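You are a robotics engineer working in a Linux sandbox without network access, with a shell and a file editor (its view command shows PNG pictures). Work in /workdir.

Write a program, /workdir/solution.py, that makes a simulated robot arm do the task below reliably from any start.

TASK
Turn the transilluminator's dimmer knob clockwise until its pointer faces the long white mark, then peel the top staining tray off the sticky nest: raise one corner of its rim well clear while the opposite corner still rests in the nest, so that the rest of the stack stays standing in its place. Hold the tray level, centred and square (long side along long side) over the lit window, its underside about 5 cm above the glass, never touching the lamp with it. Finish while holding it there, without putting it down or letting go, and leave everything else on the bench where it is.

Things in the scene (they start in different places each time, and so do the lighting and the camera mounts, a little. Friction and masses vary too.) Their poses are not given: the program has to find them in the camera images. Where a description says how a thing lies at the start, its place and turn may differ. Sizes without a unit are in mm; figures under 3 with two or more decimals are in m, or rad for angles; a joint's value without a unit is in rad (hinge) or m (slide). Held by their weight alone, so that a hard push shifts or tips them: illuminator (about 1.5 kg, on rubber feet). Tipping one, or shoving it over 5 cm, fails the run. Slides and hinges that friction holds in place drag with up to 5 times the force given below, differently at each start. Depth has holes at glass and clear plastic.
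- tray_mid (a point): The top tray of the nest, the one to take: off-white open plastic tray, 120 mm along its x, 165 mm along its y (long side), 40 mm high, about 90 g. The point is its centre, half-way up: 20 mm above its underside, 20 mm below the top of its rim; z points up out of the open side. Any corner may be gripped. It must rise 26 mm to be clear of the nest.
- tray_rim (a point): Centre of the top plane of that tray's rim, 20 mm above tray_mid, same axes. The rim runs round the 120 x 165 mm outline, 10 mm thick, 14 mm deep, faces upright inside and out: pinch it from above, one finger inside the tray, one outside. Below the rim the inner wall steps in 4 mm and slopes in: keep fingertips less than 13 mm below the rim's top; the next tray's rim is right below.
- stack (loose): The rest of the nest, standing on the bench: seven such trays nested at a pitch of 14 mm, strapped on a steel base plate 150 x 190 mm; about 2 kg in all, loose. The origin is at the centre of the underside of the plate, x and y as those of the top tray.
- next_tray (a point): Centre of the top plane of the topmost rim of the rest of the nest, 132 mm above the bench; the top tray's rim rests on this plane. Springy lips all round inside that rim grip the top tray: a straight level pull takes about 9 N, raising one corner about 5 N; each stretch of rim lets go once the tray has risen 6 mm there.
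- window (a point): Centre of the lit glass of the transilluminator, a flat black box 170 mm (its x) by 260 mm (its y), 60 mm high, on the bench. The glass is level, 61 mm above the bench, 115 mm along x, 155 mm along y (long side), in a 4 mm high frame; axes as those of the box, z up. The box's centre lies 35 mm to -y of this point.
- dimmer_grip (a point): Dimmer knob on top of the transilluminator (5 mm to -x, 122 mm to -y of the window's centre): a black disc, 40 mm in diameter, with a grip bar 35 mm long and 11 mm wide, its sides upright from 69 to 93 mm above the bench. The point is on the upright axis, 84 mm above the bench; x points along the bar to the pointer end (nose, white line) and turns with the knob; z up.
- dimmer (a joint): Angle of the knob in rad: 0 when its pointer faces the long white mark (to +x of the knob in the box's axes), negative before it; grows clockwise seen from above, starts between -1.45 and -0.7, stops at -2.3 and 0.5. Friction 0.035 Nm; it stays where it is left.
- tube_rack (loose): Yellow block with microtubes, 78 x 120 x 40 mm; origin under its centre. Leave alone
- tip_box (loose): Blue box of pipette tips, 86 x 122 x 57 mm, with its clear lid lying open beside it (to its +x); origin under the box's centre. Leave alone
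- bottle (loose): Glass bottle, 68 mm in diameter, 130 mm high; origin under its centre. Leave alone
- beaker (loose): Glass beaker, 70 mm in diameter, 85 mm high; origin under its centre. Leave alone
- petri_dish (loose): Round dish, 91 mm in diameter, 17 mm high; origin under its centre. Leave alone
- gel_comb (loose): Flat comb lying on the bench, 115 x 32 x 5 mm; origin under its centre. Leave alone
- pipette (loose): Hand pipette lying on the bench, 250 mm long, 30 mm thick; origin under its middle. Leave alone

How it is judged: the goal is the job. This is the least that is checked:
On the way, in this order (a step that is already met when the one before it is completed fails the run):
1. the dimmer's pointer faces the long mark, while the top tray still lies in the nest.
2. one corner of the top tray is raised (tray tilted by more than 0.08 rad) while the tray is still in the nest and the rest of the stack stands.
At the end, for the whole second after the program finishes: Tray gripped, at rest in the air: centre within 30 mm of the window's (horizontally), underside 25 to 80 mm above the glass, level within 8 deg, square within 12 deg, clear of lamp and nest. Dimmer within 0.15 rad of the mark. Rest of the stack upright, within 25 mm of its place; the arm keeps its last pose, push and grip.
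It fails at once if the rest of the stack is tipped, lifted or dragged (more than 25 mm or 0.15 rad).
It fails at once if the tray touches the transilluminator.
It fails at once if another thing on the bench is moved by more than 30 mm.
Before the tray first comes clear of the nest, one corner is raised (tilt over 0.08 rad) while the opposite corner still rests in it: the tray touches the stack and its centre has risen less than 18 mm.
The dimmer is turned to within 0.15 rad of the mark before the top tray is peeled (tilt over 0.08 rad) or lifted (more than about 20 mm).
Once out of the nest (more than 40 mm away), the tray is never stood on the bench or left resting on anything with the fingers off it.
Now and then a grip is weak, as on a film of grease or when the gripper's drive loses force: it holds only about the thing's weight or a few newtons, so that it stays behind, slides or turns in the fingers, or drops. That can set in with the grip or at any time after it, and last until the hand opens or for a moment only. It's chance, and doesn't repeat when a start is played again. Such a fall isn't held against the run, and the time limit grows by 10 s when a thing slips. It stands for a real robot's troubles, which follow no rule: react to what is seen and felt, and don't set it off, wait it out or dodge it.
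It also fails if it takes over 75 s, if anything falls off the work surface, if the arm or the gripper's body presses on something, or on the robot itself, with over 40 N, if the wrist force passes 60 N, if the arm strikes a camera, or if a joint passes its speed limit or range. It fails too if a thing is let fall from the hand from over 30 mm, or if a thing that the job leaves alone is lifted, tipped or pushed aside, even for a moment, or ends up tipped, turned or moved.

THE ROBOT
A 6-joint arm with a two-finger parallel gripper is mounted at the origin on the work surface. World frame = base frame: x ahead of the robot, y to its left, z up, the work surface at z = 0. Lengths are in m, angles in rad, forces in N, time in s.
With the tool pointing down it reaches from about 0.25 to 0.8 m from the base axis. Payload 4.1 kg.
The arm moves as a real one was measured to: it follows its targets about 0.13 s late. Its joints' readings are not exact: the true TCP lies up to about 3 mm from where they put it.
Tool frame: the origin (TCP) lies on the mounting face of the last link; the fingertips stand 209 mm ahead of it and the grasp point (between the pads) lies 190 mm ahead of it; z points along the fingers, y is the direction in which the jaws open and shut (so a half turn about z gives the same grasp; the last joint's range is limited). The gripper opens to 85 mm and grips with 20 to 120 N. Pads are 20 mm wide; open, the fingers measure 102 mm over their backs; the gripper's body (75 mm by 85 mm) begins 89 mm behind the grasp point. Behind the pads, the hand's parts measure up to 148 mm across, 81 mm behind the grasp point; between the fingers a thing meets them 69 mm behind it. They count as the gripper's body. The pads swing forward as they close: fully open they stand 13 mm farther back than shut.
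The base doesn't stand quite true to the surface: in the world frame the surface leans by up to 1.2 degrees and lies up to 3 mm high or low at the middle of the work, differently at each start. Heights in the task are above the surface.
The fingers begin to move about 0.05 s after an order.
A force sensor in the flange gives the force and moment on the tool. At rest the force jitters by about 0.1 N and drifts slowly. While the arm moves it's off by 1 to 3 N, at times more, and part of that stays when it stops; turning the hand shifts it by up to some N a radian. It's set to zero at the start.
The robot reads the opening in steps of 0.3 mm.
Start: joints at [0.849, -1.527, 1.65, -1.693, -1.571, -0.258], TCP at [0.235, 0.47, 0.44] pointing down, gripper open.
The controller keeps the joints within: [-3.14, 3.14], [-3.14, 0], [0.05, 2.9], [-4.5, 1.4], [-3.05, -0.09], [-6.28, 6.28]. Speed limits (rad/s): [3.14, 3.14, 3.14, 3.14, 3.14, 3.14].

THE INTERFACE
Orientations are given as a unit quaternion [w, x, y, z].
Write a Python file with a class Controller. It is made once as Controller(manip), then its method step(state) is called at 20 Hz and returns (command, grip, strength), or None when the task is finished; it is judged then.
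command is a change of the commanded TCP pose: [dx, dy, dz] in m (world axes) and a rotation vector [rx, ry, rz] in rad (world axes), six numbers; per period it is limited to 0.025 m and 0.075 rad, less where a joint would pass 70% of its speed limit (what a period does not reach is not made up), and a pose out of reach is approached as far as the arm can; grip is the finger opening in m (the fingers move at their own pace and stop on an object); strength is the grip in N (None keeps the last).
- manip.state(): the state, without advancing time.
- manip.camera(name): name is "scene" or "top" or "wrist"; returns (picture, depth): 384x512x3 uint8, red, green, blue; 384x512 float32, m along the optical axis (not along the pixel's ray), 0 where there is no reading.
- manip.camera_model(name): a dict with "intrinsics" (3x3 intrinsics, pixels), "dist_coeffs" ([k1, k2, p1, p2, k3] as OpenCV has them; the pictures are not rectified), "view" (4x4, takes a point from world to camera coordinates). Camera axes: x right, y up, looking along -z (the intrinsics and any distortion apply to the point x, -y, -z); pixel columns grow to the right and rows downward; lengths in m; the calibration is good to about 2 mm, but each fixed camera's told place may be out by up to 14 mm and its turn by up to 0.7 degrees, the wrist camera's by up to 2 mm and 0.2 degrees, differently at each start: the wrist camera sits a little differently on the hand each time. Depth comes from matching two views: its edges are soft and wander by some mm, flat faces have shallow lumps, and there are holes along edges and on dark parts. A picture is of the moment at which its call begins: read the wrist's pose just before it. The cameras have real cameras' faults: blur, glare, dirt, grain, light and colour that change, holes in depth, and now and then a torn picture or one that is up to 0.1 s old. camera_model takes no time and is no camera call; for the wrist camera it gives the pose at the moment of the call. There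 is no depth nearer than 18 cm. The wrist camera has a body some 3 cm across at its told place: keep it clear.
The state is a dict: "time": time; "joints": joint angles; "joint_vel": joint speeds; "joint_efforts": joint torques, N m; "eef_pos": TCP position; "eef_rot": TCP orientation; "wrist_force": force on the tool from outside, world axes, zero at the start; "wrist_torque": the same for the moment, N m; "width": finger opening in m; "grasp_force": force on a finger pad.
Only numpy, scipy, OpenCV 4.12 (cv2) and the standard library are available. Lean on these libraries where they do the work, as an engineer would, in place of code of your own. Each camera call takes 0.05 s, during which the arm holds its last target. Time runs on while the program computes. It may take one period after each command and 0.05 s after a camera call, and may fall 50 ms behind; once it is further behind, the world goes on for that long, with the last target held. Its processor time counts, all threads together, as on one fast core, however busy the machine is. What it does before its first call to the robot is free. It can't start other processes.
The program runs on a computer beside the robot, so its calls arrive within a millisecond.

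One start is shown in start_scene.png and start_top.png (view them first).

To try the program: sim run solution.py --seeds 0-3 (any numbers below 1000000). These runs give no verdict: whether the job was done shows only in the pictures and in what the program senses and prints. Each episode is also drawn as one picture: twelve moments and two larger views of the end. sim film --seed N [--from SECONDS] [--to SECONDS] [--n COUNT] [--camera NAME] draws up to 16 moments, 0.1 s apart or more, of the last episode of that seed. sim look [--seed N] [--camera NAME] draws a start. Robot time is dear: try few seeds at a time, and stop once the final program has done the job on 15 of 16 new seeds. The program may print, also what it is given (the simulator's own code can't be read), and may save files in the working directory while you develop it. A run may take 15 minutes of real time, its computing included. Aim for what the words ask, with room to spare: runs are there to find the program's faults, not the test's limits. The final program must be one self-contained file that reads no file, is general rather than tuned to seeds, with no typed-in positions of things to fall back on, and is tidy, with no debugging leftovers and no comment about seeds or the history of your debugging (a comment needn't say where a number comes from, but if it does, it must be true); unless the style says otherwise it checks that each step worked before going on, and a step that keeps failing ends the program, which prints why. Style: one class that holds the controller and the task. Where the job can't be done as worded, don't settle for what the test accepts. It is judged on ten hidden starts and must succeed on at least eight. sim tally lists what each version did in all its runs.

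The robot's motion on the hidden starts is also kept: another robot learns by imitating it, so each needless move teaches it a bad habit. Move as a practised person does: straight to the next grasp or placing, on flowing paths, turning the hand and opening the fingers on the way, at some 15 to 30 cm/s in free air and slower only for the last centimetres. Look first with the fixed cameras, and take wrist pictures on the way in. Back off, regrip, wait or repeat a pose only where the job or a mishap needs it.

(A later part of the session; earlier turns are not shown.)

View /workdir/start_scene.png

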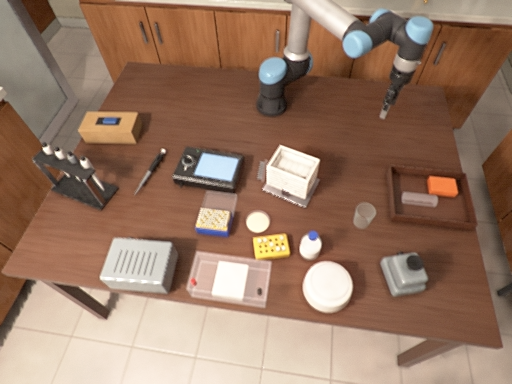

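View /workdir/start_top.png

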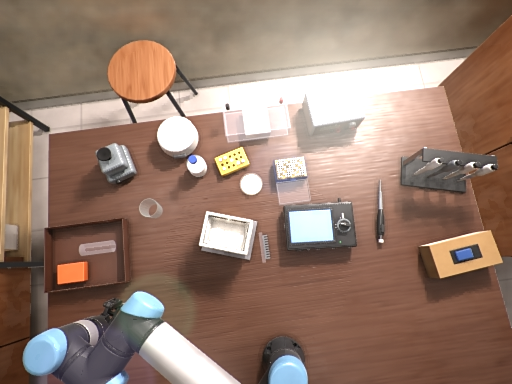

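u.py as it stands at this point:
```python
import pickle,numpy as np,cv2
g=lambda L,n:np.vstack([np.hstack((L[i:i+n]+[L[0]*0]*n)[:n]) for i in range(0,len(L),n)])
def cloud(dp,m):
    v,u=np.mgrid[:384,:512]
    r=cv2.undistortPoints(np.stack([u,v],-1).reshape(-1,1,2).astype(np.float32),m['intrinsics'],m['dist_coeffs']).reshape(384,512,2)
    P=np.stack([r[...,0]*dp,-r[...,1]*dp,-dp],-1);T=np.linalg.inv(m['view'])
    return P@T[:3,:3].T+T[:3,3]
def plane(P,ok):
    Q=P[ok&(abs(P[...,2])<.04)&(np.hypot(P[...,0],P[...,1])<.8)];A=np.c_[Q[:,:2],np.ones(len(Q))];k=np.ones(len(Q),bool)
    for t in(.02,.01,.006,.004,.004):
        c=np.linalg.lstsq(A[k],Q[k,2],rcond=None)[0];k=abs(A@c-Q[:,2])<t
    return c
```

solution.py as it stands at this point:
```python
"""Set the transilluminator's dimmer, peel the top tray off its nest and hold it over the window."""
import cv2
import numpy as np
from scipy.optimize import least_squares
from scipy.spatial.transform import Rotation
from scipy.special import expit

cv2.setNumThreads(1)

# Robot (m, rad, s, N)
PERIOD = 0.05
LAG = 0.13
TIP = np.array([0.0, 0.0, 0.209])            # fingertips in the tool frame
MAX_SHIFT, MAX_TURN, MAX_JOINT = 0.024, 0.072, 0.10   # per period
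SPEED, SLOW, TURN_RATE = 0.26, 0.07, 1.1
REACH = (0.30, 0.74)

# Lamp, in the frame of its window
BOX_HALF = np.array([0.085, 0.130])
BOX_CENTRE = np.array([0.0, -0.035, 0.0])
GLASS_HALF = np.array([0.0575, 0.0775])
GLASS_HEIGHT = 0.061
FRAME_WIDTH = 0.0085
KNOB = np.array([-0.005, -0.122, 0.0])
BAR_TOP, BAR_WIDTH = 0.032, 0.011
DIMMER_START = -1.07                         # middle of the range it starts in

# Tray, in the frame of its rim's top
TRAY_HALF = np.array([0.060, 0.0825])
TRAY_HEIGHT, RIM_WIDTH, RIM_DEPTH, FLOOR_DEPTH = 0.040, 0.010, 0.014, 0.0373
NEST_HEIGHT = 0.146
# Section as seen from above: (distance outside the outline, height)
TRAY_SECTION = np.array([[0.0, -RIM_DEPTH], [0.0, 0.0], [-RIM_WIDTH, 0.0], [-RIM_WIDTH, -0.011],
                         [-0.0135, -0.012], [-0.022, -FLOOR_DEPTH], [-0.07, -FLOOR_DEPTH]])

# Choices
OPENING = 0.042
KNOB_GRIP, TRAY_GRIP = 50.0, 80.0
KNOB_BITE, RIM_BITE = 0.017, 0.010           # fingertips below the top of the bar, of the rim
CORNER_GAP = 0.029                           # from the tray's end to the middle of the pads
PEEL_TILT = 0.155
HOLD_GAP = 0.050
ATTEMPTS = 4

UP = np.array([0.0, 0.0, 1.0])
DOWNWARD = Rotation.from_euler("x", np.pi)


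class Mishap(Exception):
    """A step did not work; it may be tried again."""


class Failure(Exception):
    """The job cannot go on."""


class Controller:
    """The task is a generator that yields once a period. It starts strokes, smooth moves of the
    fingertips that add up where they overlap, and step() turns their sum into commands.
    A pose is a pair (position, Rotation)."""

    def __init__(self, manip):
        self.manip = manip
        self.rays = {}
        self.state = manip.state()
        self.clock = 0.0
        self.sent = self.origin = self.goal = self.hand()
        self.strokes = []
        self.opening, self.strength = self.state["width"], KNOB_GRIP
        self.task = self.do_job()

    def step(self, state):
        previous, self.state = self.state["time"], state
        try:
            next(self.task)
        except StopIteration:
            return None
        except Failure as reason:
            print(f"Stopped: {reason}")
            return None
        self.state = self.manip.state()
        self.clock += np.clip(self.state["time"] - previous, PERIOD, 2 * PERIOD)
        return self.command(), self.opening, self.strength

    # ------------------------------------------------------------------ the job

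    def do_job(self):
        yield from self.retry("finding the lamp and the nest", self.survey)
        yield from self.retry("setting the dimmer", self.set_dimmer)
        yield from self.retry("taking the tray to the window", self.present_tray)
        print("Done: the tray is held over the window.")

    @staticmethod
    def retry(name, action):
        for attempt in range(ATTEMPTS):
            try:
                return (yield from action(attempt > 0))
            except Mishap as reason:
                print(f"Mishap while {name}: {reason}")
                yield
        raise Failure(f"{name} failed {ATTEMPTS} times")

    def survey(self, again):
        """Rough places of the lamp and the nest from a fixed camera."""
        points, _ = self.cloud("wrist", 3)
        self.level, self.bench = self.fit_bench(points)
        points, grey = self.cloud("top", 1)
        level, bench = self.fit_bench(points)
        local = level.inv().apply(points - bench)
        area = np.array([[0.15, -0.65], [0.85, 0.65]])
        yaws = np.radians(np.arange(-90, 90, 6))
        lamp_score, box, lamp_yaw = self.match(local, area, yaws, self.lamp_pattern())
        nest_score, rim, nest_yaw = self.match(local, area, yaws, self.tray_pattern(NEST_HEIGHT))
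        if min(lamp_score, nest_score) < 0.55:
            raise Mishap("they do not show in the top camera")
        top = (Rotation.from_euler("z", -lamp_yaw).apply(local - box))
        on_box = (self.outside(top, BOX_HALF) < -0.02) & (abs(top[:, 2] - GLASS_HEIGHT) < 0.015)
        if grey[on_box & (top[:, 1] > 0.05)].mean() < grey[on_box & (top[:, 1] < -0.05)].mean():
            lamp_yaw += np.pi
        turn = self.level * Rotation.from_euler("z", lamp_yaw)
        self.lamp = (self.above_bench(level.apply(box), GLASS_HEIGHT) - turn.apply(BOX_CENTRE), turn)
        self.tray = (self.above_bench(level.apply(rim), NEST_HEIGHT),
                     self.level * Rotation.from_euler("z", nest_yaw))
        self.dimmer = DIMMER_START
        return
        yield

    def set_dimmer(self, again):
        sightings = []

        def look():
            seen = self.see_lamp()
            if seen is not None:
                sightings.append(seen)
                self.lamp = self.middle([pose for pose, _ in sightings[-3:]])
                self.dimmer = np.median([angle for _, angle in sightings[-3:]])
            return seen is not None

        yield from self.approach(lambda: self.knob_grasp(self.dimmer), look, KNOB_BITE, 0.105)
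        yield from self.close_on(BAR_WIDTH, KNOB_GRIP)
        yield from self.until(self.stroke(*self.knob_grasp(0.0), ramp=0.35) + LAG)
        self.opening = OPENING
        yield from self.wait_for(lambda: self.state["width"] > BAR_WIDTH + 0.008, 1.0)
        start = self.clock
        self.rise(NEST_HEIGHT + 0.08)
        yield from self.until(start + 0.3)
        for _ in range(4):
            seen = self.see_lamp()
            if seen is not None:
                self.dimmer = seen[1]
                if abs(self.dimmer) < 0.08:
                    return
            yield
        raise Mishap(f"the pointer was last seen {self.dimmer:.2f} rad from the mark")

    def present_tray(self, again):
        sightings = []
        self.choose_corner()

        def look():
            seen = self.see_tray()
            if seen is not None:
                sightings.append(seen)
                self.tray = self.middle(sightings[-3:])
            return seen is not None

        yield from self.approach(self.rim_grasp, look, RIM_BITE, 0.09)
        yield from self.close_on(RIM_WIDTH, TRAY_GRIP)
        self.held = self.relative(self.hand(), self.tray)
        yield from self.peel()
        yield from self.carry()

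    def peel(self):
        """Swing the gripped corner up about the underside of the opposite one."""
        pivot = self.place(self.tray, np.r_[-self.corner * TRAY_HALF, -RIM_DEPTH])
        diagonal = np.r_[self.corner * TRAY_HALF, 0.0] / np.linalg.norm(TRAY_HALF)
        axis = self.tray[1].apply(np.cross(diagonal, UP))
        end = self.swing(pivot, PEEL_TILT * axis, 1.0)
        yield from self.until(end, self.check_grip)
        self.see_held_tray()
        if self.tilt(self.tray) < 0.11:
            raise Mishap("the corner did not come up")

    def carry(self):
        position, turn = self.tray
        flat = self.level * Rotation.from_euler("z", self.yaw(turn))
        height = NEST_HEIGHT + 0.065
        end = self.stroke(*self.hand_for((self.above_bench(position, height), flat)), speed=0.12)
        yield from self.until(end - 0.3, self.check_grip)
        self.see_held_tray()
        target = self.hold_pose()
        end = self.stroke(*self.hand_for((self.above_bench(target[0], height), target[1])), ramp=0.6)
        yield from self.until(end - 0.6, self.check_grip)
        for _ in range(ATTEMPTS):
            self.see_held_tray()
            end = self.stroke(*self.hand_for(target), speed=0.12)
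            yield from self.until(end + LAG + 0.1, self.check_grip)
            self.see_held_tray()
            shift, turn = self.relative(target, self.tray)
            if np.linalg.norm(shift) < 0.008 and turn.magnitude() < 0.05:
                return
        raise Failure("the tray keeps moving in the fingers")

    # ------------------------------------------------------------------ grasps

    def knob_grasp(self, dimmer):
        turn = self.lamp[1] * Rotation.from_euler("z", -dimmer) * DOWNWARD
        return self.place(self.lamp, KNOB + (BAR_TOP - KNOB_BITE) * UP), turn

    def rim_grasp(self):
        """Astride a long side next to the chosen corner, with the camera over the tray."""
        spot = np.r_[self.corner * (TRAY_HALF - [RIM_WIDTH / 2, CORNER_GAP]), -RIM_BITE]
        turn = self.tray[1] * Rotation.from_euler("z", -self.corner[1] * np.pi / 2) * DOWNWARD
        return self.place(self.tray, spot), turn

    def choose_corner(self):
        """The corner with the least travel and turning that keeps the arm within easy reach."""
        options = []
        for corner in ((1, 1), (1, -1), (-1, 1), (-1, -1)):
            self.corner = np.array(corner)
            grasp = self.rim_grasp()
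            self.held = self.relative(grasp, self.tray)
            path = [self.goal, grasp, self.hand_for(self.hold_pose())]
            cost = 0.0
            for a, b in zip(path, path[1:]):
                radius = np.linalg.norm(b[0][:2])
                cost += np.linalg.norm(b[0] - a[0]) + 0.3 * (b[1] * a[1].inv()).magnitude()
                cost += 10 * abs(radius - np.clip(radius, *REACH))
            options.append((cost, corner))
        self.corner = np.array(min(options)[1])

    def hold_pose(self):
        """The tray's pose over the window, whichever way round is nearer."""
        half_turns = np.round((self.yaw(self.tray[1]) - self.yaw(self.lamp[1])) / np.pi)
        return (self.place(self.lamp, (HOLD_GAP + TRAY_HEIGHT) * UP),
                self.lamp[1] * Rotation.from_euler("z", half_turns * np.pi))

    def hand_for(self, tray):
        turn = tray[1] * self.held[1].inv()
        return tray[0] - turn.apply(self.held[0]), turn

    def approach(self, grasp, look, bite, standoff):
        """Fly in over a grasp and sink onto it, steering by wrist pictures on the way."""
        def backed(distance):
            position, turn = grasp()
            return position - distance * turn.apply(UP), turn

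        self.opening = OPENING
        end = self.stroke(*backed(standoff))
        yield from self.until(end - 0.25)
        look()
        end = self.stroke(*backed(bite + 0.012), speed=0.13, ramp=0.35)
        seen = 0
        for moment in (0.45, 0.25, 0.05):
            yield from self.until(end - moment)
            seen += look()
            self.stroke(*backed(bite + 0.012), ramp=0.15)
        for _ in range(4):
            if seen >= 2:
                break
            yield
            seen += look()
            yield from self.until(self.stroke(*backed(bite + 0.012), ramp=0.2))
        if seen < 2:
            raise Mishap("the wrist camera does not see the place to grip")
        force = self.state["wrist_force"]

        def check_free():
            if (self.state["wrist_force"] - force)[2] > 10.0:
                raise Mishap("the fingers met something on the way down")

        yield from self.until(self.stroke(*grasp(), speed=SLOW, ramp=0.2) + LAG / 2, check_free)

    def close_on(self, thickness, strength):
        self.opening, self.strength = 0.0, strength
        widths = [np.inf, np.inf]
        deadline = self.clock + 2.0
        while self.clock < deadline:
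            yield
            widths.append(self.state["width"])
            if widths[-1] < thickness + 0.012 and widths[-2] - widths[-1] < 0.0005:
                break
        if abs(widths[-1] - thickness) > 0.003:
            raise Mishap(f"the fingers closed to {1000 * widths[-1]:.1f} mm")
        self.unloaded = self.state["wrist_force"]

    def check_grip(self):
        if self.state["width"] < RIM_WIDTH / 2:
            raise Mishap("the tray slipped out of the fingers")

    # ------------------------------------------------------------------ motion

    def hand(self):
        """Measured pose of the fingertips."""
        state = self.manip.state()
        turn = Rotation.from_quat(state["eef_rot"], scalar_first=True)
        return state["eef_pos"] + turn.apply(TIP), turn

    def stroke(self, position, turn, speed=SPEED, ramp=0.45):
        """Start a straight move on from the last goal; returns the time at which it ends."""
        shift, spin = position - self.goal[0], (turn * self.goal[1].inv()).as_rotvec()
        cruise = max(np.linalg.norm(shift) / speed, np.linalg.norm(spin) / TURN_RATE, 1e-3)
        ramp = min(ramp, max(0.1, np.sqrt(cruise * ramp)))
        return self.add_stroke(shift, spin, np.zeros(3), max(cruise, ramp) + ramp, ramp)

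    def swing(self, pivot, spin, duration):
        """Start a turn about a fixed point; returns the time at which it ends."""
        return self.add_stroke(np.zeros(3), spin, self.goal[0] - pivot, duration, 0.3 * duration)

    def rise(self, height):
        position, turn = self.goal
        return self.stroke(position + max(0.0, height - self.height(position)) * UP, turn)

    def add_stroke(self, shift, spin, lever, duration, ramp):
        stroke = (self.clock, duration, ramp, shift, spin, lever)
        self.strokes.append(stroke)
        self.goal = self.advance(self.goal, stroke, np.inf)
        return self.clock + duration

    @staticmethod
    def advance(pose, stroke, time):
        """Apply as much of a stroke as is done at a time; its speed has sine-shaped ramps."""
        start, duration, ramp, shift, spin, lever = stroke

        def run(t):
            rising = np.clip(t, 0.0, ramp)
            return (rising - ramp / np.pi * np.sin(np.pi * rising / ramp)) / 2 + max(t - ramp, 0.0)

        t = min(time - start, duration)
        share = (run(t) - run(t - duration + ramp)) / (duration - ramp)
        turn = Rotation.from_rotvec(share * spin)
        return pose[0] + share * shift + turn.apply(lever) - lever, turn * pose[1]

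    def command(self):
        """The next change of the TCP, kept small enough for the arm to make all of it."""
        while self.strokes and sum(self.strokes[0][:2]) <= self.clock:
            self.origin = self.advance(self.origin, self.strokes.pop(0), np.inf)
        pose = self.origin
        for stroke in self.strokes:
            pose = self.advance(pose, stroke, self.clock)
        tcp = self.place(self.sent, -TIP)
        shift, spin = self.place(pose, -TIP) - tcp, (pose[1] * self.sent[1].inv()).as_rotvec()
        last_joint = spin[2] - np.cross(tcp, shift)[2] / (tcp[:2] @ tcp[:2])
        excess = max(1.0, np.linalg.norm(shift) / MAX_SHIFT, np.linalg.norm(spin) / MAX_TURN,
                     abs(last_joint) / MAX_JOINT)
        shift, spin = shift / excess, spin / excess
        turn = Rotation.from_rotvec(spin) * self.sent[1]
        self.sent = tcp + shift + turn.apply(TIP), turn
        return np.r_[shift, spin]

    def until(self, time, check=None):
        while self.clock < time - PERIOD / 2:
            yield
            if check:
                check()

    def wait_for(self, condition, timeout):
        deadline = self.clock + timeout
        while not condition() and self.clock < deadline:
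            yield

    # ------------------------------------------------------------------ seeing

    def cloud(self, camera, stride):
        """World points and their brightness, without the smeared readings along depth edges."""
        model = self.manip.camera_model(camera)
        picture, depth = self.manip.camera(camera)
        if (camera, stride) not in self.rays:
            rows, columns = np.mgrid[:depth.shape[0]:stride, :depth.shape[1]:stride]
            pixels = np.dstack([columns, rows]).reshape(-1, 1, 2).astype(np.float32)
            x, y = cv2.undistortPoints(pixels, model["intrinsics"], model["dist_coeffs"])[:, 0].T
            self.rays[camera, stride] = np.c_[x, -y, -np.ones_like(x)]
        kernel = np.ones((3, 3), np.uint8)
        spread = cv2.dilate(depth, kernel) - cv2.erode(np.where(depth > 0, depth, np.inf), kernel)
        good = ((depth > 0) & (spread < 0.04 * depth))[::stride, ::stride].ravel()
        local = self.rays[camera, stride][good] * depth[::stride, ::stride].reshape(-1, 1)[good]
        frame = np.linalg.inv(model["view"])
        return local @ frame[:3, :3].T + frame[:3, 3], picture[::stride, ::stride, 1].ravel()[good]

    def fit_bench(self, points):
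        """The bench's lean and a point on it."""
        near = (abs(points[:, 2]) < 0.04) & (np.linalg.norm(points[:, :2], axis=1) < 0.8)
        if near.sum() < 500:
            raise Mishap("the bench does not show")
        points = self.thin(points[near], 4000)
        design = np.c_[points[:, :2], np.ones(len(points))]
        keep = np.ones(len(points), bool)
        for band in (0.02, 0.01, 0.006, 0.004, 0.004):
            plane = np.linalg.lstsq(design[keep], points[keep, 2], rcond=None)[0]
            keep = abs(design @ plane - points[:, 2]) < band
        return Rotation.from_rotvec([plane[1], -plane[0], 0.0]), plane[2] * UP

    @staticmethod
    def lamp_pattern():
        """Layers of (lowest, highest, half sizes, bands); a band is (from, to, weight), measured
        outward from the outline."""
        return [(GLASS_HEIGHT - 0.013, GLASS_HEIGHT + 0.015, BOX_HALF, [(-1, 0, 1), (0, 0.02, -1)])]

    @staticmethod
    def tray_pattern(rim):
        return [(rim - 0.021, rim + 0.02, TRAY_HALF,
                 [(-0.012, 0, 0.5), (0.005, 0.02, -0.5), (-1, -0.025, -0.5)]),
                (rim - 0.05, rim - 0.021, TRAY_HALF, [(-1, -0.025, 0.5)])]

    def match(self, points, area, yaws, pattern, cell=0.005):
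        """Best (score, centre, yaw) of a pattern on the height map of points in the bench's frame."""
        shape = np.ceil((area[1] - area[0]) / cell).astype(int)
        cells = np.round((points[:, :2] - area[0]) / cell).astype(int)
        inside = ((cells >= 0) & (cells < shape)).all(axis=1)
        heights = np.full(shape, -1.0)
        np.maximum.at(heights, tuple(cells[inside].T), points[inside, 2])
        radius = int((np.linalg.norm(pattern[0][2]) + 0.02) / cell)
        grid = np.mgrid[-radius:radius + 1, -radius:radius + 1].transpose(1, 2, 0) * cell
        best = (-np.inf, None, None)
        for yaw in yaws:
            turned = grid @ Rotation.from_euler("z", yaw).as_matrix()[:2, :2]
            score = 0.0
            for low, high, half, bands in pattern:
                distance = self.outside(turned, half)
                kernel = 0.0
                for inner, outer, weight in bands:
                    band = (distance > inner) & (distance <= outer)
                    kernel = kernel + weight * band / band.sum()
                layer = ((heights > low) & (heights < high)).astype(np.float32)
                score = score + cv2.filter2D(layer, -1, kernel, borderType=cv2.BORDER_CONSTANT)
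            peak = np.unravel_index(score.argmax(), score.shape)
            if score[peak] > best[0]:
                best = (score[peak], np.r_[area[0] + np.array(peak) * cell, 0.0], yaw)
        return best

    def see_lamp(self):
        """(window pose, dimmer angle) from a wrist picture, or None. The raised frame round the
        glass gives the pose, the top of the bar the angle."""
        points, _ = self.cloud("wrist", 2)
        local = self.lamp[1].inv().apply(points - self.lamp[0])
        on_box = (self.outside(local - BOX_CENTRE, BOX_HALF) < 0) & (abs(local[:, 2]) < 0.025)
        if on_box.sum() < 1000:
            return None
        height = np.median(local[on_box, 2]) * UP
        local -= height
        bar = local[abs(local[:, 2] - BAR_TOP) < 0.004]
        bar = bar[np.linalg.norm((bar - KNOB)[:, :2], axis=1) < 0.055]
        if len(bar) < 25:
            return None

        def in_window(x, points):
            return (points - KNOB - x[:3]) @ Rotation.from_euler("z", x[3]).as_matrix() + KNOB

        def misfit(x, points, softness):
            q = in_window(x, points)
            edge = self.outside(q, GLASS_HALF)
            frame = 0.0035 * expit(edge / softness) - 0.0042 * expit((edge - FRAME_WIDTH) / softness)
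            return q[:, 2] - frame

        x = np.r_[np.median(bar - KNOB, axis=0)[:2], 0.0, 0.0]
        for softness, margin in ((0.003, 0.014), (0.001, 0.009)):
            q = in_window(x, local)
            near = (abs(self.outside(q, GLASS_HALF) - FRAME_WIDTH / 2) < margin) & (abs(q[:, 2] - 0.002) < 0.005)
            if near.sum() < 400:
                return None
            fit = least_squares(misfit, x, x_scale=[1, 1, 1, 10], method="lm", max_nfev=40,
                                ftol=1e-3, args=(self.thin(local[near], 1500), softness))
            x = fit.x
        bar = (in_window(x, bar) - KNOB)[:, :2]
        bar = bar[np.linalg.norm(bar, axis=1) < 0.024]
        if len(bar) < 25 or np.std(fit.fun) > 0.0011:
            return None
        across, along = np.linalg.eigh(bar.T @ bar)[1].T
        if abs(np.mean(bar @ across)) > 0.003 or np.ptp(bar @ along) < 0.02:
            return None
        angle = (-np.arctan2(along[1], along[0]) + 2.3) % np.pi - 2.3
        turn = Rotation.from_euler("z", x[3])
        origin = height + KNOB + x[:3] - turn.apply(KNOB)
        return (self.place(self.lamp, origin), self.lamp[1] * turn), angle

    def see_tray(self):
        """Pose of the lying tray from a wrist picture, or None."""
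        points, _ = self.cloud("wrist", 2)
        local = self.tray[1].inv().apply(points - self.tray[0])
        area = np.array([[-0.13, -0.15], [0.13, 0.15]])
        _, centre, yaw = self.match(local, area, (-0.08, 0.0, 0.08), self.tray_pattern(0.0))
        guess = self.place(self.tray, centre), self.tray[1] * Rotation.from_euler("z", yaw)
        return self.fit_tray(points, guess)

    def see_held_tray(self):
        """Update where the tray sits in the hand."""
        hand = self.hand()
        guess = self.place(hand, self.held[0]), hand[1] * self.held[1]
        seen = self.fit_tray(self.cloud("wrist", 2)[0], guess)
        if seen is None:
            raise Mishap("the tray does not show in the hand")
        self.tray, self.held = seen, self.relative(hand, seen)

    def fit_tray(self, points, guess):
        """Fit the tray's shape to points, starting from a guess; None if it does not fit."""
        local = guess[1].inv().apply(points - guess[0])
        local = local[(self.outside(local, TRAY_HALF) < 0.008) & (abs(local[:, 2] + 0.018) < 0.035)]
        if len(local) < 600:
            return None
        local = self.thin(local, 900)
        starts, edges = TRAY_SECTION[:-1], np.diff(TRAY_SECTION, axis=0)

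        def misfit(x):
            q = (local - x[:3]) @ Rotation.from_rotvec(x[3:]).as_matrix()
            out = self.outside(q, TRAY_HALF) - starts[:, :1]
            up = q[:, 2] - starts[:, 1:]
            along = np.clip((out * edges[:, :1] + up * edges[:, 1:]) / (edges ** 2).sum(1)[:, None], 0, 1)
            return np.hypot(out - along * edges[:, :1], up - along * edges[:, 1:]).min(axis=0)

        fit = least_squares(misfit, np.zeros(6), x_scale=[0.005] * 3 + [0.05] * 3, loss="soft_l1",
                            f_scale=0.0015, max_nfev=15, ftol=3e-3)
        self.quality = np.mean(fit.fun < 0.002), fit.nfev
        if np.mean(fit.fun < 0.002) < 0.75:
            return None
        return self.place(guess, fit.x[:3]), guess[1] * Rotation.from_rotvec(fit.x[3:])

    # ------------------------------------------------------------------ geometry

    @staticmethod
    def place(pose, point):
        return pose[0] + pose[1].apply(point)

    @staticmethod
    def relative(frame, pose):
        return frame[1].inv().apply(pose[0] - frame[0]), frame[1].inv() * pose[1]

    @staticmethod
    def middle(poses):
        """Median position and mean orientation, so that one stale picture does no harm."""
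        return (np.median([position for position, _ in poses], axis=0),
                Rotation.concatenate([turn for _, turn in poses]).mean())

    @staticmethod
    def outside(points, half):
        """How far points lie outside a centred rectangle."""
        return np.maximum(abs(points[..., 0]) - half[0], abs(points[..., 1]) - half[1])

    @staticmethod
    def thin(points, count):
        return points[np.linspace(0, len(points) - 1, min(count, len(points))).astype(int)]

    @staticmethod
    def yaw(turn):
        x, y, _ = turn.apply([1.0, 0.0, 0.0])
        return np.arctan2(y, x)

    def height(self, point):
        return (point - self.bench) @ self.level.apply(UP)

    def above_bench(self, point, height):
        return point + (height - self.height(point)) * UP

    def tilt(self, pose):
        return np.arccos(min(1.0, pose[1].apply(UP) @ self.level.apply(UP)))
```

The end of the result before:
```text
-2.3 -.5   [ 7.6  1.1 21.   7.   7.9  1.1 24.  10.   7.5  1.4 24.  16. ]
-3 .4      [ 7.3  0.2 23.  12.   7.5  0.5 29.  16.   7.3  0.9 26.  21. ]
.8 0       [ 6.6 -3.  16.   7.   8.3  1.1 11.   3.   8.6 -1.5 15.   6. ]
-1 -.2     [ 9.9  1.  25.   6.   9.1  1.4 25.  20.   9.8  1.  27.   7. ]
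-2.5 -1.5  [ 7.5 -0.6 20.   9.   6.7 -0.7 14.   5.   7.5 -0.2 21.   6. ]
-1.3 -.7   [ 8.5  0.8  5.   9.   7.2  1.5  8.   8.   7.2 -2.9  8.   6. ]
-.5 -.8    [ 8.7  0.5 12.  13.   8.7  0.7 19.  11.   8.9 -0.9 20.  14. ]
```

```bash
cd /workdir; python3 - <<'E'
s=open('solution.py').read()
def rep(a,b):
    global s
    assert s.count(a)==1,a
    s=s.replace(a,b)
rep('''REACH =''','''PAD_EDGE = np.array([0.010, 0.0007])         # x of the pads' edges, y between them, as depth shows them
REACH =''')
rep('''        self.rays = {}
''','''        self.rays = {}
        self.pad_points = np.empty((0, 3))
        self.camera_error = np.zeros(3)
''')
rep('''        points, _ = self.cloud("wrist", 3)
        self.level, self.bench = self.fit_bench(points)
''','''        self.level, self.bench = self.fit_bench(self.wrist_cloud())
''')
s=s.replace('points, _ = self.cloud("wrist", 2)','points = self.wrist_cloud()').replace('self.cloud("wrist", 2)[0]','self.wrist_cloud()')
rep('''    def fit_bench(''','''    def wrist_cloud(self):
        """Wrist points, less the error of the camera's mount that the open fingers reveal."""
        position, turn = self.hand()
        points, _ = self.cloud("wrist", 2)
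        if abs(self.state["width"] - OPENING) < 0.001 and len(self.pad_points) < 400:
            local = turn.inv().apply(points - position)
            pads = ((abs(local[:, 0] - 0.008) < 0.008) & (abs(abs(local[:, 1]) - OPENING / 2 - 0.003) < 0.007)
                    & (abs(local[:, 2] + 0.017) < 0.010))
            self.pad_points = np.vstack([self.pad_points, local[pads]])
            sides = [self.pad_points[sign * self.pad_points[:, 1] > 0] for sign in (1, -1)]
            if min(map(len, sides)) >= 12:
                edges = [np.median(side[side[:, 0] >= np.median(side[:, 0])], axis=0) for side in sides]
                self.camera_error[:2] = np.clip(np.mean(edges, axis=0)[:2] - PAD_EDGE, -0.0035, 0.0035)
        return points - turn.apply(self.camera_error)

    def fit_bench(''')
rep('''        """Median position and mean orientation, so that one stale picture does no harm."""
        return (np.median([position for position, _ in poses], axis=0),
                Rotation.concatenate([turn for _, turn in poses]).mean())''','''        """Merge sightings made while sinking. A stale picture shows a thing too low, never too high."""
        positions = np.array([position for position, _ in poses])
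        return (np.r_[np.median(positions[-3:, :2], axis=0), positions[:, 2].max()],
                Rotation.concatenate([turn for _, turn in poses[-3:]]).mean())''')
rep("self.middle([pose for pose, _ in sightings[-3:]])","self.middle([pose for pose, _ in sightings])")
rep("self.middle(sightings[-3:])","self.middle(sightings)")
open('solution.py','w').write(s)
E
cat > devtail.py <<'E'

import pickle as _pk, os as _os
np.set_printoptions(precision=1,suppress=True,linewidth=170)
_Base=Controller
class Controller(_Base):
    def __init__(s,m):
        s.log=[];s.pics=[];s.ev=[]
        class W:
            state=m.state;camera_model=m.camera_model
            def camera(_,n):
                mod=m.camera_model(n);st=m.state();r=m.camera(n);s.pics.append((n,*r,mod,st));return r
        super().__init__(W())
    def note(s,*a):
        s.ev.append(' '.join(map(str,(round(s.manip.state()['time'],2),*a))))
    def step(s,st):
        r=super().step(st)
        g=s.task;names=[]
        while g is not None and hasattr(g,'gi_code'):names.append(g.gi_code.co_name);g=g.gi_yieldfrom
        s.log.append((st,s.sent[0],s.sent[1].as_quat(),'/'.join(names[2:]),s.opening))
        if r is None:
            name='%d_%d'%tuple(np.round(np.linalg.inv(s.manip.camera_model('top')['view'])[:2,3]*1e4))
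            _pk.dump((s.log,s.pics,s.ev),open('logs/%s.pkl'%name,'wb'))
            e=(s.hand()[0]-s.sent[0])*1000
            print('log',name,'camerr',s.camera_error*1000,'drift',e,'w',round(st['width']*1000,1))
            if VERBOSE:print('\n'.join(s.ev))
        return r
    def see_lamp(s,*a,**k):
        r=super().see_lamp(*a,**k);s.note('lamp',*((s.place(r[0],KNOB)*1000,round(np.degrees(s.yaw(r[0][1])),1),round(np.degrees(r[1]),1)) if r else '-'));return r
    def fit_tray(s,*a,**k):
        r=super().fit_tray(*a,**k)
        if r:
            h=s.relative(s.hand(),r)
            s.note('tray',r[0]*1000,'h',round(s.height(r[0])*1000,1),np.degrees(r[1].as_euler('xyz')),'inhand',h[0]*1000,np.degrees((DOWNWARD*h[1]).as_euler('xyz')))
        else:s.note('tray -')
        return r
E
cat > dev.sh <<'E'
#!/bin/bash
# usage: dev.sh seeds verbose [extra file]
(cat solution.py; echo "VERBOSE=${2:-0}"; cat devtail.py $3) > dev.py; sim run dev.py --seeds $1
E
chmod +x dev.sh; mkdir -p logs; ./dev.sh 0-2 1
```

```text
seed 0: stopped at 0.00 s: the program stopped with an error, or used up its computing time (0.0 s)
  peaks (forces smoothed over 0.04 s; joint_speed as a share of its limit): {'wrist_N': 0.0, 'joint_speed': 0.0}
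  printed:
    Traceback (most recent call last):
      File "/workdir/dev.py", line 585, in __init__
        super().__init__(W())
        ~~~~~~~~~~~~~~~~^^^^^
      File "/workdir/dev.py", line 68, in __init__
        self.state = manip.state()
                     ~~~~~~~~~~~^^
    TypeError: make.<locals>.<lambda>() takes 0 positional arguments but 1 was given
seed 1: stopped at 0.00 s: the program stopped with an error, or used up its computing time (0.0 s)
  peaks (forces smoothed over 0.04 s; joint_speed as a share of its limit): {'wrist_N': 0.0, 'joint_speed': 0.0}
  printed:
    Traceback (most recent call last):
      File "/workdir/dev.py", line 585, in __init__
        super().__init__(W())
        ~~~~~~~~~~~~~~~~^^^^^
      File "/workdir/dev.py", line 68, in __init__
        self.state = manip.state()
                     ~~~~~~~~~~~^^
    TypeError: make.<locals>.<lambda>() takes 0 positional arguments but 1 was given
seed 2: stopped at 0.00 s: the program stopped with an error, or used up its computing time (0.0 s)
  peaks (forces smoothed over 0.04 s; joint_speed as a share of its limit): {'wrist_N': 0.0, 'joint_speed': 0.0}
  printed:
    Traceback (most recent call last):
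      File "/workdir/dev.py", line 585, in __init__
        super().__init__(W())
        ~~~~~~~~~~~~~~~~^^^^^
      File "/workdir/dev.py", line 68, in __init__
        self.state = manip.state()
                     ~~~~~~~~~~~^^
    TypeError: make.<locals>.<lambda>() takes 0 positional arguments but 1 was given
3 run
```

```bash
cd /workdir; sed -i 's/state=m.state;camera_model=m.camera_model/state=staticmethod(m.state);camera_model=staticmethod(m.camera_model)/' devtail.py; ./dev.sh 0-1 1
```

```text
seed 0: ran (14.93 s, 0.23 s of it while the program computed)
  peaks (forces smoothed over 0.04 s; joint_speed as a share of its limit): {'wrist_N': 5.02, 'joint_speed': 0.21}
  printed:
    Mishap while setting the dimmer: the fingers closed to 7.2 mm
    Mishap while setting the dimmer: the fingers closed to 7.2 mm
    Mishap while setting the dimmer: the fingers closed to 7.2 mm
    Mishap while setting the dimmer: the fingers closed to 7.2 mm
    Stopped: setting the dimmer failed 4 times
    log 3626_70 camerr [-2.  -0.2  0. ] drift [-0.1  0.   0.2] w 7.2
    3.88 lamp -
    4.38 lamp [ 605.8 -312.2   59.5] 7.6 -58.5
    4.58 lamp [ 604.6 -311.8   49.6] 7.1 -56.8
    4.78 lamp [ 605.9 -311.8   59.7] 7.6 -57.6
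    6.48 lamp [ 605.6 -312.    59.5] 7.6 -57.8
    6.98 lamp [ 605.4 -312.    59.5] 7.6 -56.7
    7.18 lamp [ 605.5 -311.9   59.6] 7.5 -56.6
    7.38 lamp [ 605.7 -311.8   59.7] 7.6 -56.5
    9.08 lamp [ 605.8 -312.    59.6] 7.7 -57.5
    9.58 lamp [ 605.7 -311.9   59.5] 7.6 -57.9
    9.78 lamp [ 606.1 -311.7   59.6] 7.7 -56.3
    9.98 lamp [ 605.8 -311.7   59.6] 7.6 -56.3
    11.68 lamp [ 605.6 -311.9   59.6] 7.6 -57.8
    12.18 lamp [ 605.5 -311.9   55.3] 7.6 -56.2
    12.38 lamp [ 606.  -311.8   59.6] 7.7 -56.1
    12.58 lamp [ 605.8 -311.7   59.6] 7.6 -55.0
seed 1: ran (13.07 s, 0.23 s of it while the program computed)
  peaks (forces smoothed over 0.04 s; joint_speed as a share of its limit): {'wrist_N': 8.19, 'joint_speed': 0.21}
  printed:
    Mishap while setting the dimmer: the fingers closed to 7.2 mm
    Mishap while setting the dimmer: the fingers closed to 7.2 mm
    Mishap while setting the dimmer: the fingers closed to 7.2 mm
    Mishap while setting the dimmer: the fingers closed to 7.2 mm
    Stopped: setting the dimmer failed 4 times
    log 3553_357 camerr [-2.2 -1.8  0. ] drift [ 0.1 -0.1  0.2] w 7.2
    1.93 lamp [431.5 120.3  60.4] -3.3 -51.8
    2.52 lamp [423.  136.8  62.7] -2.7 -49.0
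    2.73 lamp [422.9 136.7  62.8] -2.6 -47.5
    2.92 lamp [422.5 136.9  62.9] -2.8 -47.4
    4.62 lamp [422.5 136.9  62.8] -2.8 -45.7
    5.12 lamp [422.7 136.8  62.7] -2.6 -47.2
    5.33 lamp [422.1 137.1  62.8] -2.9 -46.7
    5.53 lamp [422.4 137.1  62.9] -2.8 -46.7
    7.22 lamp [422.7 137.   62.8] -2.7 -45.6
    7.72 lamp [422.4 137.1  62.7] -2.8 -47.1
    7.92 lamp [422.1 137.   62.8] -2.9 -44.8
    8.12 lamp [422.9 136.9  62.8] -2.6 -45.6
    9.82 lamp [422.6 137.1  62.8] -2.7 -45.7
    10.32 lamp [422.4 136.9  62.7] -2.8 -43.9
    10.53 lamp [422.1 136.9  56.5] -3.0 -44.5
    10.72 lamp [422.2 136.9  59.7] -2.9 -44.5
seed 0 drawn, picture: /workdir/pics/film_21_0.png
seed 1 drawn, picture: /workdir/pics/film_21_1.png
2 run
```

```bash
cd /workdir; cat > lg.py <<'E'
import pickle,sys,numpy as np
from scipy.spatial.transform import Rotation as Rot
np.set_printoptions(precision=1,suppress=True,linewidth=200,floatmode='fixed')
log,pics,ev=pickle.load(open('logs/%s.pkl'%sys.argv[1],'rb'));a,b=map(float,sys.argv[2:4]);k=int(sys.argv[4]) if len(sys.argv)>4 else 1
pp=None
for i,(st,p,q,n,op) in enumerate(log):
    R=Rot.from_quat(st['eef_rot'],scalar_first=True);tip=st['eef_pos']+R.apply([0,0,.209])
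    v=0 if pp is None else np.linalg.norm(tip-pp[0])/(st['time']-pp[1]);pp=tip,st['time']
    if a<=st['time']<=b and i%k==0:print('%.2f'%st['time'],tip*1000,'v%3d'%(v*1000),'yaw%6.1f'%np.degrees(np.arctan2(*R.apply([1,0,0])[1::-1])),'w%.1f'%(st['width']*1000),'g%3d'%st['grasp_force'],'Ftool',R.inv().apply(st['wrist_force']),'T',R.inv().apply(st['wrist_torque'])*100,n)
E
python3 lg.py 3553_357 0 4.8
cat > pv.py <<'E'
from u import *
import sys
log,pics,ev=pickle.load(open('logs/%s.pkl'%sys.argv[1],'rb'));a,b=map(float,sys.argv[2:4])
L=[]
for n,im,dp,m,st in pics:
    if a<=st['time']<=b:
        L.append(cv2.putText(im[...,::-1].copy(),'%.2f'%st['time'],(5,20),0,.7,(0,255,0),2))
        if len(sys.argv)>4:x=cv2.applyColorMap(np.clip((dp-.18)*1200,0,255).astype(np.uint8),cv2.COLORMAP_TURBO);x[dp==0]=0;L.append(x)
cv2.imwrite('a.png',g(L,4))
E
```

```bash
cd /workdir; sim film --seed 1 --from 3.2 --to 4.4 --n 6 --camera wrist
```

```text
0.00 [234.8 469.5 230.7] v  0 yaw  63.4 w85.4 g  0 Ftool [0.0 0.0 0.0] T [ 1.1  0.6 -0.4] set_dimmer/approach/until
0.38 [234.9 469.5 230.7] v  0 yaw  63.4 w85.4 g  0 Ftool [-0.0 -0.3  0.2] T [ 1.7  1.8 -0.1] set_dimmer/approach/until
0.42 [235.0 469.2 230.6] v  6 yaw  63.4 w79.5 g  0 Ftool [ 0.7 -0.8  0.1] T [ 5.6  2.8 -0.6] set_dimmer/approach/until
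0.47 [235.6 468.2 230.5] v 22 yaw  63.4 w72.0 g  0 Ftool [ 1.1 -0.7 -0.1] T [ 8.3  6.8 -0.3] set_dimmer/approach/until
0.53 [236.7 466.1 230.1] v 47 yaw  63.4 w64.5 g  0 Ftool [ 1.3 -1.0 -0.2] T [10.3  8.4 -0.1] set_dimmer/approach/until
0.57 [238.6 462.7 229.6] v 80 yaw  63.3 w57.0 g  0 Ftool [ 1.6 -0.8 -0.6] T [11.7  9.2 -0.4] set_dimmer/approach/until
0.62 [241.5 457.4 228.8] v120 yaw  63.1 w49.5 g  0 Ftool [ 1.7 -1.3 -0.2] T [11.8  7.9 -0.3] set_dimmer/approach/until
0.68 [245.4 450.5 227.8] v160 yaw  63.0 w42.8 g  0 Ftool [ 0.8 -1.6  0.4] T [11.1  7.7 -1.3] set_dimmer/approach/until
0.72 [250.1 442.0 226.5] v197 yaw  62.7 w42.1 g  0 Ftool [ 0.7 -1.0  1.3] T [8.9 5.8 0.4] set_dimmer/approach/until
0.78 [255.6 432.2 225.1] v225 yaw  62.5 w42.1 g  0 Ftool [ 1.2 -1.0  1.1] T [ 5.6  3.7 -0.6] set_dimmer/approach/until
0.82 [261.4 421.6 223.6] v243 yaw  62.2 w42.1 g  0 Ftool [ 0.5 -0.7  0.2] T [ 2.4  1.8 -0.5] set_dimmer/approach/until
0.88 [267.5 410.7 221.9] v252 yaw  61.9 w42.1 g  0 Ftool [ 0.5 -0.8  0.1] T [ 2.0  1.6 -1.5] set_dimmer/approach/until
0.93 [273.6 399.5 220.3] v256 yaw  61.6 w42.1 g  0 Ftool [ 0.4 -1.1  0.7] T [ 0.9 -0.4 -0.3] set_dimmer/approach/until
0.97 [279.8 388.3 218.6] v258 yaw  61.3 w42.1 g  0 Ftool [0.6 0.3 0.0] T [-0.0  0.8 -0.0] set_dimmer/approach/until
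1.02 [286.0 377.0 217.0] v259 yaw  61.0 w42.1 g  0 Ftool [ 0.1 -0.8 -0.1] T [-0.3  0.6  0.4] set_dimmer/approach/until
1.07 [292.2 365.7 215.3] v259 yaw  60.8 w42.1 g  0 Ftool [ 0.8 -1.3 -0.4] T [ 0.7  1.5 -1.0] set_dimmer/approach/until
1.12 [298.4 354.4 213.6] v259 yaw  60.5 w42.1 g  0 Ftool [ 0.5 -0.4  0.2] T [0.2 1.8 0.5] set_dimmer/approach/until
1.18 [304.6 343.1 211.9] v259 yaw  60.2 w42.1 g  0 Ftool [ 0.2 -1.4  0.8] T [ 0.3 -0.1 -0.6] set_dimmer/approach/until
1.23 [310.7 331.8 210.2] v259 yaw  59.9 w42.1 g  0 Ftool [-0.0 -1.1 -0.2] T [-0.4  0.8 -0.4] set_dimmer/approach/until
1.27 [316.9 320.5 208.5] v259 yaw  59.6 w42.1 g  0 Ftool [ 1.0 -0.5 -0.5] T [-0.9  0.8 -0.3] set_dimmer/approach/until
1.32 [323.1 309.2 206.8] v259 yaw  59.3 w42.1 g  0 Ftool [ 0.6 -0.3 -0.4] T [-1.2  0.7  0.6] set_dimmer/approach/until
1.38 [329.3 297.9 205.1] v259 yaw  59.0 w42.1 g  0 Ftool [ 0.9 -0.3 -0.4] T [-1.3 -0.5  0.1] set_dimmer/approach/until
1.43 [335.5 286.6 203.4] v259 yaw  58.7 w42.1 g  0 Ftool [1.5 0.2 0.4] T [ 0.5  0.4 -1.7] set_dimmer/approach/until
1.48 [341.7 275.3 201.8] v259 yaw  58.4 w42.1 g  0 Ftool [ 1.2 -0.3 -0.6] T [-1.9  0.4 -1.7] set_dimmer/approach/until
1.52 [347.9 264.1 200.1] v259 yaw  58.1 w42.1 g  0 Ftool [ 0.6 -0.3 -0.2] T [-1.6  0.7 -0.4] set_dimmer/approach/until
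1.57 [354.1 252.8 198.4] v259 yaw  57.8 w42.1 g  0 Ftool [ 0.7 -1.0  0.8] T [ 1.0  0.2 -1.0] set_dimmer/approach/until
1.62 [360.3 241.5 196.7] v259 yaw  57.6 w42.1 g  0 Ftool [ 0.2 -1.1  0.3] T [ 1.2 -0.2 -0.9] set_dimmer/approach/until
1.68 [366.5 230.2 195.0] v259 yaw  57.3 w42.1 g  0 Ftool [ 0.1 -1.4 -0.1] T [-1.6  2.3 -1.1] set_dimmer/approach/until
1.73 [372.6 218.9 193.3] v259 yaw  57.0 w42.1 g  0 Ftool [-0.2 -0.9  0.0] T [-1.7  0.6 -0.3] set_dimmer/approach/until
1.77 [378.8 207.7 191.7] v258 yaw  56.7 w42.1 g  0 Ftool [ 0.1 -1.2  0.1] T [-3.0 -0.5 -2.1] set_dimmer/approach/until
1.82 [384.8 196.7 190.0] v251 yaw  56.4 w42.1 g  0 Ftool [ 0.4 -0.4 -0.8] T [-6.2 -0.0 -0.6] set_dimmer/approach/until
1.88 [390.3 186.5 188.4] v235 yaw  56.1 w42.1 g  0 Ftool [ 0.4  0.1 -0.8] T [-11.3  -3.2  -1.0] set_dimmer/approach/until
1.98 [398.5 171.2 186.2] v174 yaw  55.7 w42.1 g  0 Ftool [ 0.2 -0.8 -0.2] T [-0.6  0.7 -0.0] set_dimmer/approach/until
2.02 [401.7 165.4 185.1] v132 yaw  55.6 w42.1 g  0 Ftool [-0.1 -0.0 -0.1] T [-6.5 -2.2 -0.2] set_dimmer/approach/until
2.08 [404.6 160.1 183.6] v124 yaw  55.4 w42.1 g  0 Ftool [-0.2  0.6 -0.1] T [-11.7  -4.9  -1.0] set_dimmer/approach/until
2.12 [406.8 156.3 181.5] v 98 yaw  55.1 w42.1 g  0 Ftool [-0.3 -0.4 -0.7] T [-7.3 -3.9 -0.7] set_dimmer/approach/until
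2.17 [408.6 153.5 178.6] v 88 yaw  54.9 w42.1 g  0 Ftool [ 0.7 -0.3 -0.4] T [-2.4 -0.9 -0.9] set_dimmer/approach/until
2.23 [410.2 151.1 174.8] v 95 yaw  54.5 w42.1 g  0 Ftool [ 1.2 -0.1 -1.0] T [-1.0  2.1 -1.1] set_dimmer/approach/until
2.27 [411.8 148.7 170.2] v108 yaw  54.1 w42.1 g  0 Ftool [ 0.2 -0.2 -1.2] T [-2.0  1.2 -1.5] set_dimmer/approach/until
2.33 [413.5 146.4 165.0] v119 yaw  53.7 w42.1 g  0 Ftool [-0.2 -0.4 -0.6] T [-0.1  1.1 -0.8] set_dimmer/approach/until
2.38 [415.2 144.0 159.4] v125 yaw  53.2 w42.1 g  0 Ftool [ 0.3 -0.8 -0.8] T [-1.1  1.9 -0.8] set_dimmer/approach/until
2.42 [416.9 141.5 153.8] v127 yaw  52.8 w42.1 g  0 Ftool [-0.6 -0.3 -0.4] T [-2.5  1.3 -0.7] set_dimmer/approach/until
2.48 [418.7 139.1 148.1] v129 yaw  52.3 w42.1 g  0 Ftool [-0.2 -0.3 -0.0] T [-1.2  2.0 -1.4] set_dimmer/approach/until
2.58 [421.5 135.0 138.1] v111 yaw  51.4 w42.1 g  0 Ftool [-0.2 -0.9 -0.6] T [-2.4 -3.4 -1.1] set_dimmer/approach/until
2.62 [422.9 133.9 133.3] v103 yaw  50.7 w42.1 g  0 Ftool [-0.2 -0.4 -1.4] T [-8.3  0.9 -0.8] set_dimmer/approach/until
2.67 [423.5 133.5 127.4] v118 yaw  49.9 w42.1 g  0 Ftool [-0.1 -0.1 -0.4] T [-0.3  0.9 -1.1] set_dimmer/approach/until
2.77 [424.5 132.7 118.2] v 92 yaw  48.6 w42.1 g  0 Ftool [-1.2 -0.6 -0.9] T [-4.2 -2.0 -1.1] set_dimmer/approach/until
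2.83 [424.9 133.0 114.6] v 72 yaw  48.0 w42.1 g  0 Ftool [-0.8  0.5 -0.6] T [-11.8  -0.7   0.2] set_dimmer/approach/until
2.88 [424.4 134.1 111.1] v 73 yaw  47.3 w42.1 g  0 Ftool [-0.4 -0.6  0.4] T [-1.6  1.1  0.7] set_dimmer/approach/until
2.98 [423.4 136.2 107.7] v 41 yaw  46.4 w42.1 g  0 Ftool [-1.1 -0.9 -0.1] T [1.3 1.6 1.1] set_dimmer/approach/until
3.02 [423.3 136.6 106.8] v 20 yaw  46.1 w42.1 g  0 Ftool [-0.7  0.2 -1.2] T [ 0.2  3.6 -1.2] set_dimmer/approach/until
3.08 [423.4 136.7 105.4] v 27 yaw  45.6 w42.1 g  0 Ftool [-1.2 -0.6 -0.9] T [-1.8  3.8 -0.5] set_dimmer/approach/until
3.12 [423.4 136.8 103.2] v 43 yaw  45.2 w42.1 g  0 Ftool [-0.7 -0.3 -0.9] T [-1.9  1.4  0.4] set_dimmer/approach/until
3.17 [423.4 136.8 100.4] v 56 yaw  45.0 w42.1 g  0 Ftool [-0.9 -0.1 -0.8] T [-1.4  2.6 -0.9] set_dimmer/approach/until
3.23 [423.3 136.8  97.2] v 63 yaw  44.9 w42.1 g  0 Ftool [-0.3 -0.2 -0.2] T [-0.6  2.2 -0.6] set_dimmer/approach/until
3.27 [423.3 136.8  93.9] v 67 yaw  44.8 w42.1 g  0 Ftool [-0.6 -0.3 -0.2] T [-0.6  1.9 -0.7] set_dimmer/approach/until
3.33 [423.2 136.8  90.4] v 68 yaw  44.8 w42.1 g  0 Ftool [-0.8 -0.9 -0.4] T [-1.9  2.2 -1.3] set_dimmer/approach/until
3.38 [423.1 136.8  87.0] v 68 yaw  44.8 w42.1 g  0 Ftool [-0.9 -0.6 -0.2] T [-1.5  1.9  0.1] set_dimmer/approach/until
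3.42 [423.0 136.8  83.8] v 64 yaw  44.8 w42.1 g  0 Ftool [-0.1 -0.7  0.0] T [-1.3  1.4 -2.0] set_dimmer/approach/until
3.48 [422.9 136.8  81.2] v 51 yaw  44.8 w42.1 g  0 Ftool [-0.3 -0.2 -0.1] T [ 0.1  2.4 -0.8] set_dimmer/approach/until
3.52 [422.9 136.8  79.6] v 32 yaw  44.8 w42.1 g  0 Ftool [-0.4 -0.4  0.2] T [-2.0  1.4  0.9] set_dimmer/approach/until
3.58 [422.9 136.8  78.6] v 19 yaw  44.8 w42.1 g  0 Ftool [-0.3 -0.2  0.0] T [-0.1  2.0 -0.1] set_dimmer/close_on
3.62 [422.9 136.8  78.2] v  8 yaw  44.8 w42.1 g  0 Ftool [-0.4 -0.2  0.1] T [-2.1  1.0  1.0] set_dimmer/close_on
3.67 [422.9 136.8  78.0] v  3 yaw  44.8 w36.1 g  0 Ftool [-0.8 -0.3 -0.1] T [-0.6  0.9  0.2] set_dimmer/close_on
3.73 [422.9 136.8  77.9] v  1 yaw  44.8 w28.6 g  0 Ftool [-0.4 -0.4  0.2] T [-1.9  0.0  0.4] set_dimmer/close_on
3.77 [423.0 136.8  77.9] v  0 yaw  44.8 w21.2 g  0 Ftool [-0.5 -0.4  0.0] T [-0.8  0.8 -0.6] set_dimmer/close_on
3.83 [423.0 136.8  77.9] v  0 yaw  44.8 w13.7 g  0 Ftool [-0.5 -0.6  0.4] T [ 1.1  1.0 -1.1] set_dimmer/close_on
3.88 [423.0 136.9  78.0] v  3 yaw  44.8 w7.2 g 53 Ftool [ -4.0  -5.1 -11.3] T [ 128.7 -112.1   -8.8] set_dimmer/close_on
3.92 [422.9 136.9  78.1] v  1 yaw  44.8 w7.2 g 52 Ftool [-3.1 -3.7 -7.4] T [ 99.0 -72.8  -6.2] 
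3.98 [422.9 136.9  78.1] v  0 yaw  44.8 w7.2 g 52 Ftool [-3.0 -3.9 -7.2] T [ 96.4 -71.3  -5.8] set_dimmer/approach/until
4.03 [422.9 136.9  78.1] v  0 yaw  44.8 w7.2 g 52 Ftool [-3.5 -3.9 -6.9] T [ 97.3 -68.5  -7.4] set_dimmer/approach/until
4.08 [422.8 136.9  78.0] v  3 yaw  44.8 w13.2 g  0 Ftool [-0.5 -0.6  0.3] T [-0.5  0.5 -1.0] set_dimmer/approach/until
4.12 [422.9 136.8  78.3] v  7 yaw  44.8 w20.6 g  0 Ftool [-0.9 -0.4  0.5] T [-1.4  1.4  0.6] set_dimmer/approach/until
4.17 [422.9 136.8  79.4] v 22 yaw  44.8 w28.1 g  0 Ftool [-0.7 -0.4  0.6] T [-2.2  1.1 -1.2] set_dimmer/approach/until
4.22 [422.8 136.8  81.8] v 47 yaw  44.8 w35.6 g  0 Ftool [-0.8 -0.2  1.6] T [-0.6 -0.1 -0.7] set_dimmer/approach/until
4.28 [422.9 136.8  85.9] v 82 yaw  44.8 w41.5 g  0 Ftool [-0.5 -0.3  1.4] T [-2.2  0.7  0.3] set_dimmer/approach/until
4.33 [423.0 136.8  92.0] v122 yaw  44.8 w42.1 g  0 Ftool [-1.2 -0.8  1.6] T [-0.2  0.3 -0.6] set_dimmer/approach/until
4.38 [423.2 136.8 100.1] v161 yaw  44.8 w42.1 g  0 Ftool [-0.7 -0.1  0.6] T [-2.1 -0.5 -0.6] set_dimmer/approach/until
4.42 [423.4 136.9 109.9] v195 yaw  44.8 w42.1 g  0 Ftool [-1.7  0.4  0.3] T [-1.0 -1.0 -0.6] set_dimmer/approach/until
4.47 [423.7 136.9 120.9] v220 yaw  44.8 w42.1 g  0 Ftool [-1.0 -0.3  0.5] T [-0.5  0.3  1.2] set_dimmer/approach/until
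4.53 [424.0 136.9 132.5] v231 yaw  44.8 w42.1 g  0 Ftool [ 0.4 -0.0  0.4] T [-1.6 -1.2 -0.2] set_dimmer/approach/until
4.58 [424.3 136.9 144.0] v228 yaw  44.8 w42.1 g  0 Ftool [-0.3  0.3 -1.0] T [-0.9  1.7  1.2] set_dimmer/approach/until
4.67 [424.8 137.0 161.8] v178 yaw  44.8 w42.1 g  0 Ftool [-1.0  0.1  0.3] T [-1.9  2.3 -1.1] set_dimmer/approach/until
4.72 [424.5 137.0 168.2] v127 yaw  44.8 w42.1 g  0 Ftool [-1.0 -0.3 -0.2] T [ 0.6 -2.5 -0.4] set_dimmer/approach/until
4.78 [424.7 137.0 173.6] v108 yaw  44.8 w42.1 g  0 Ftool [-0.6 -0.4 -1.8] T [-3.3  1.3  0.1] set_dimmer/approach/until
```

```text
picture: /workdir/pics/part_0_1.png
```

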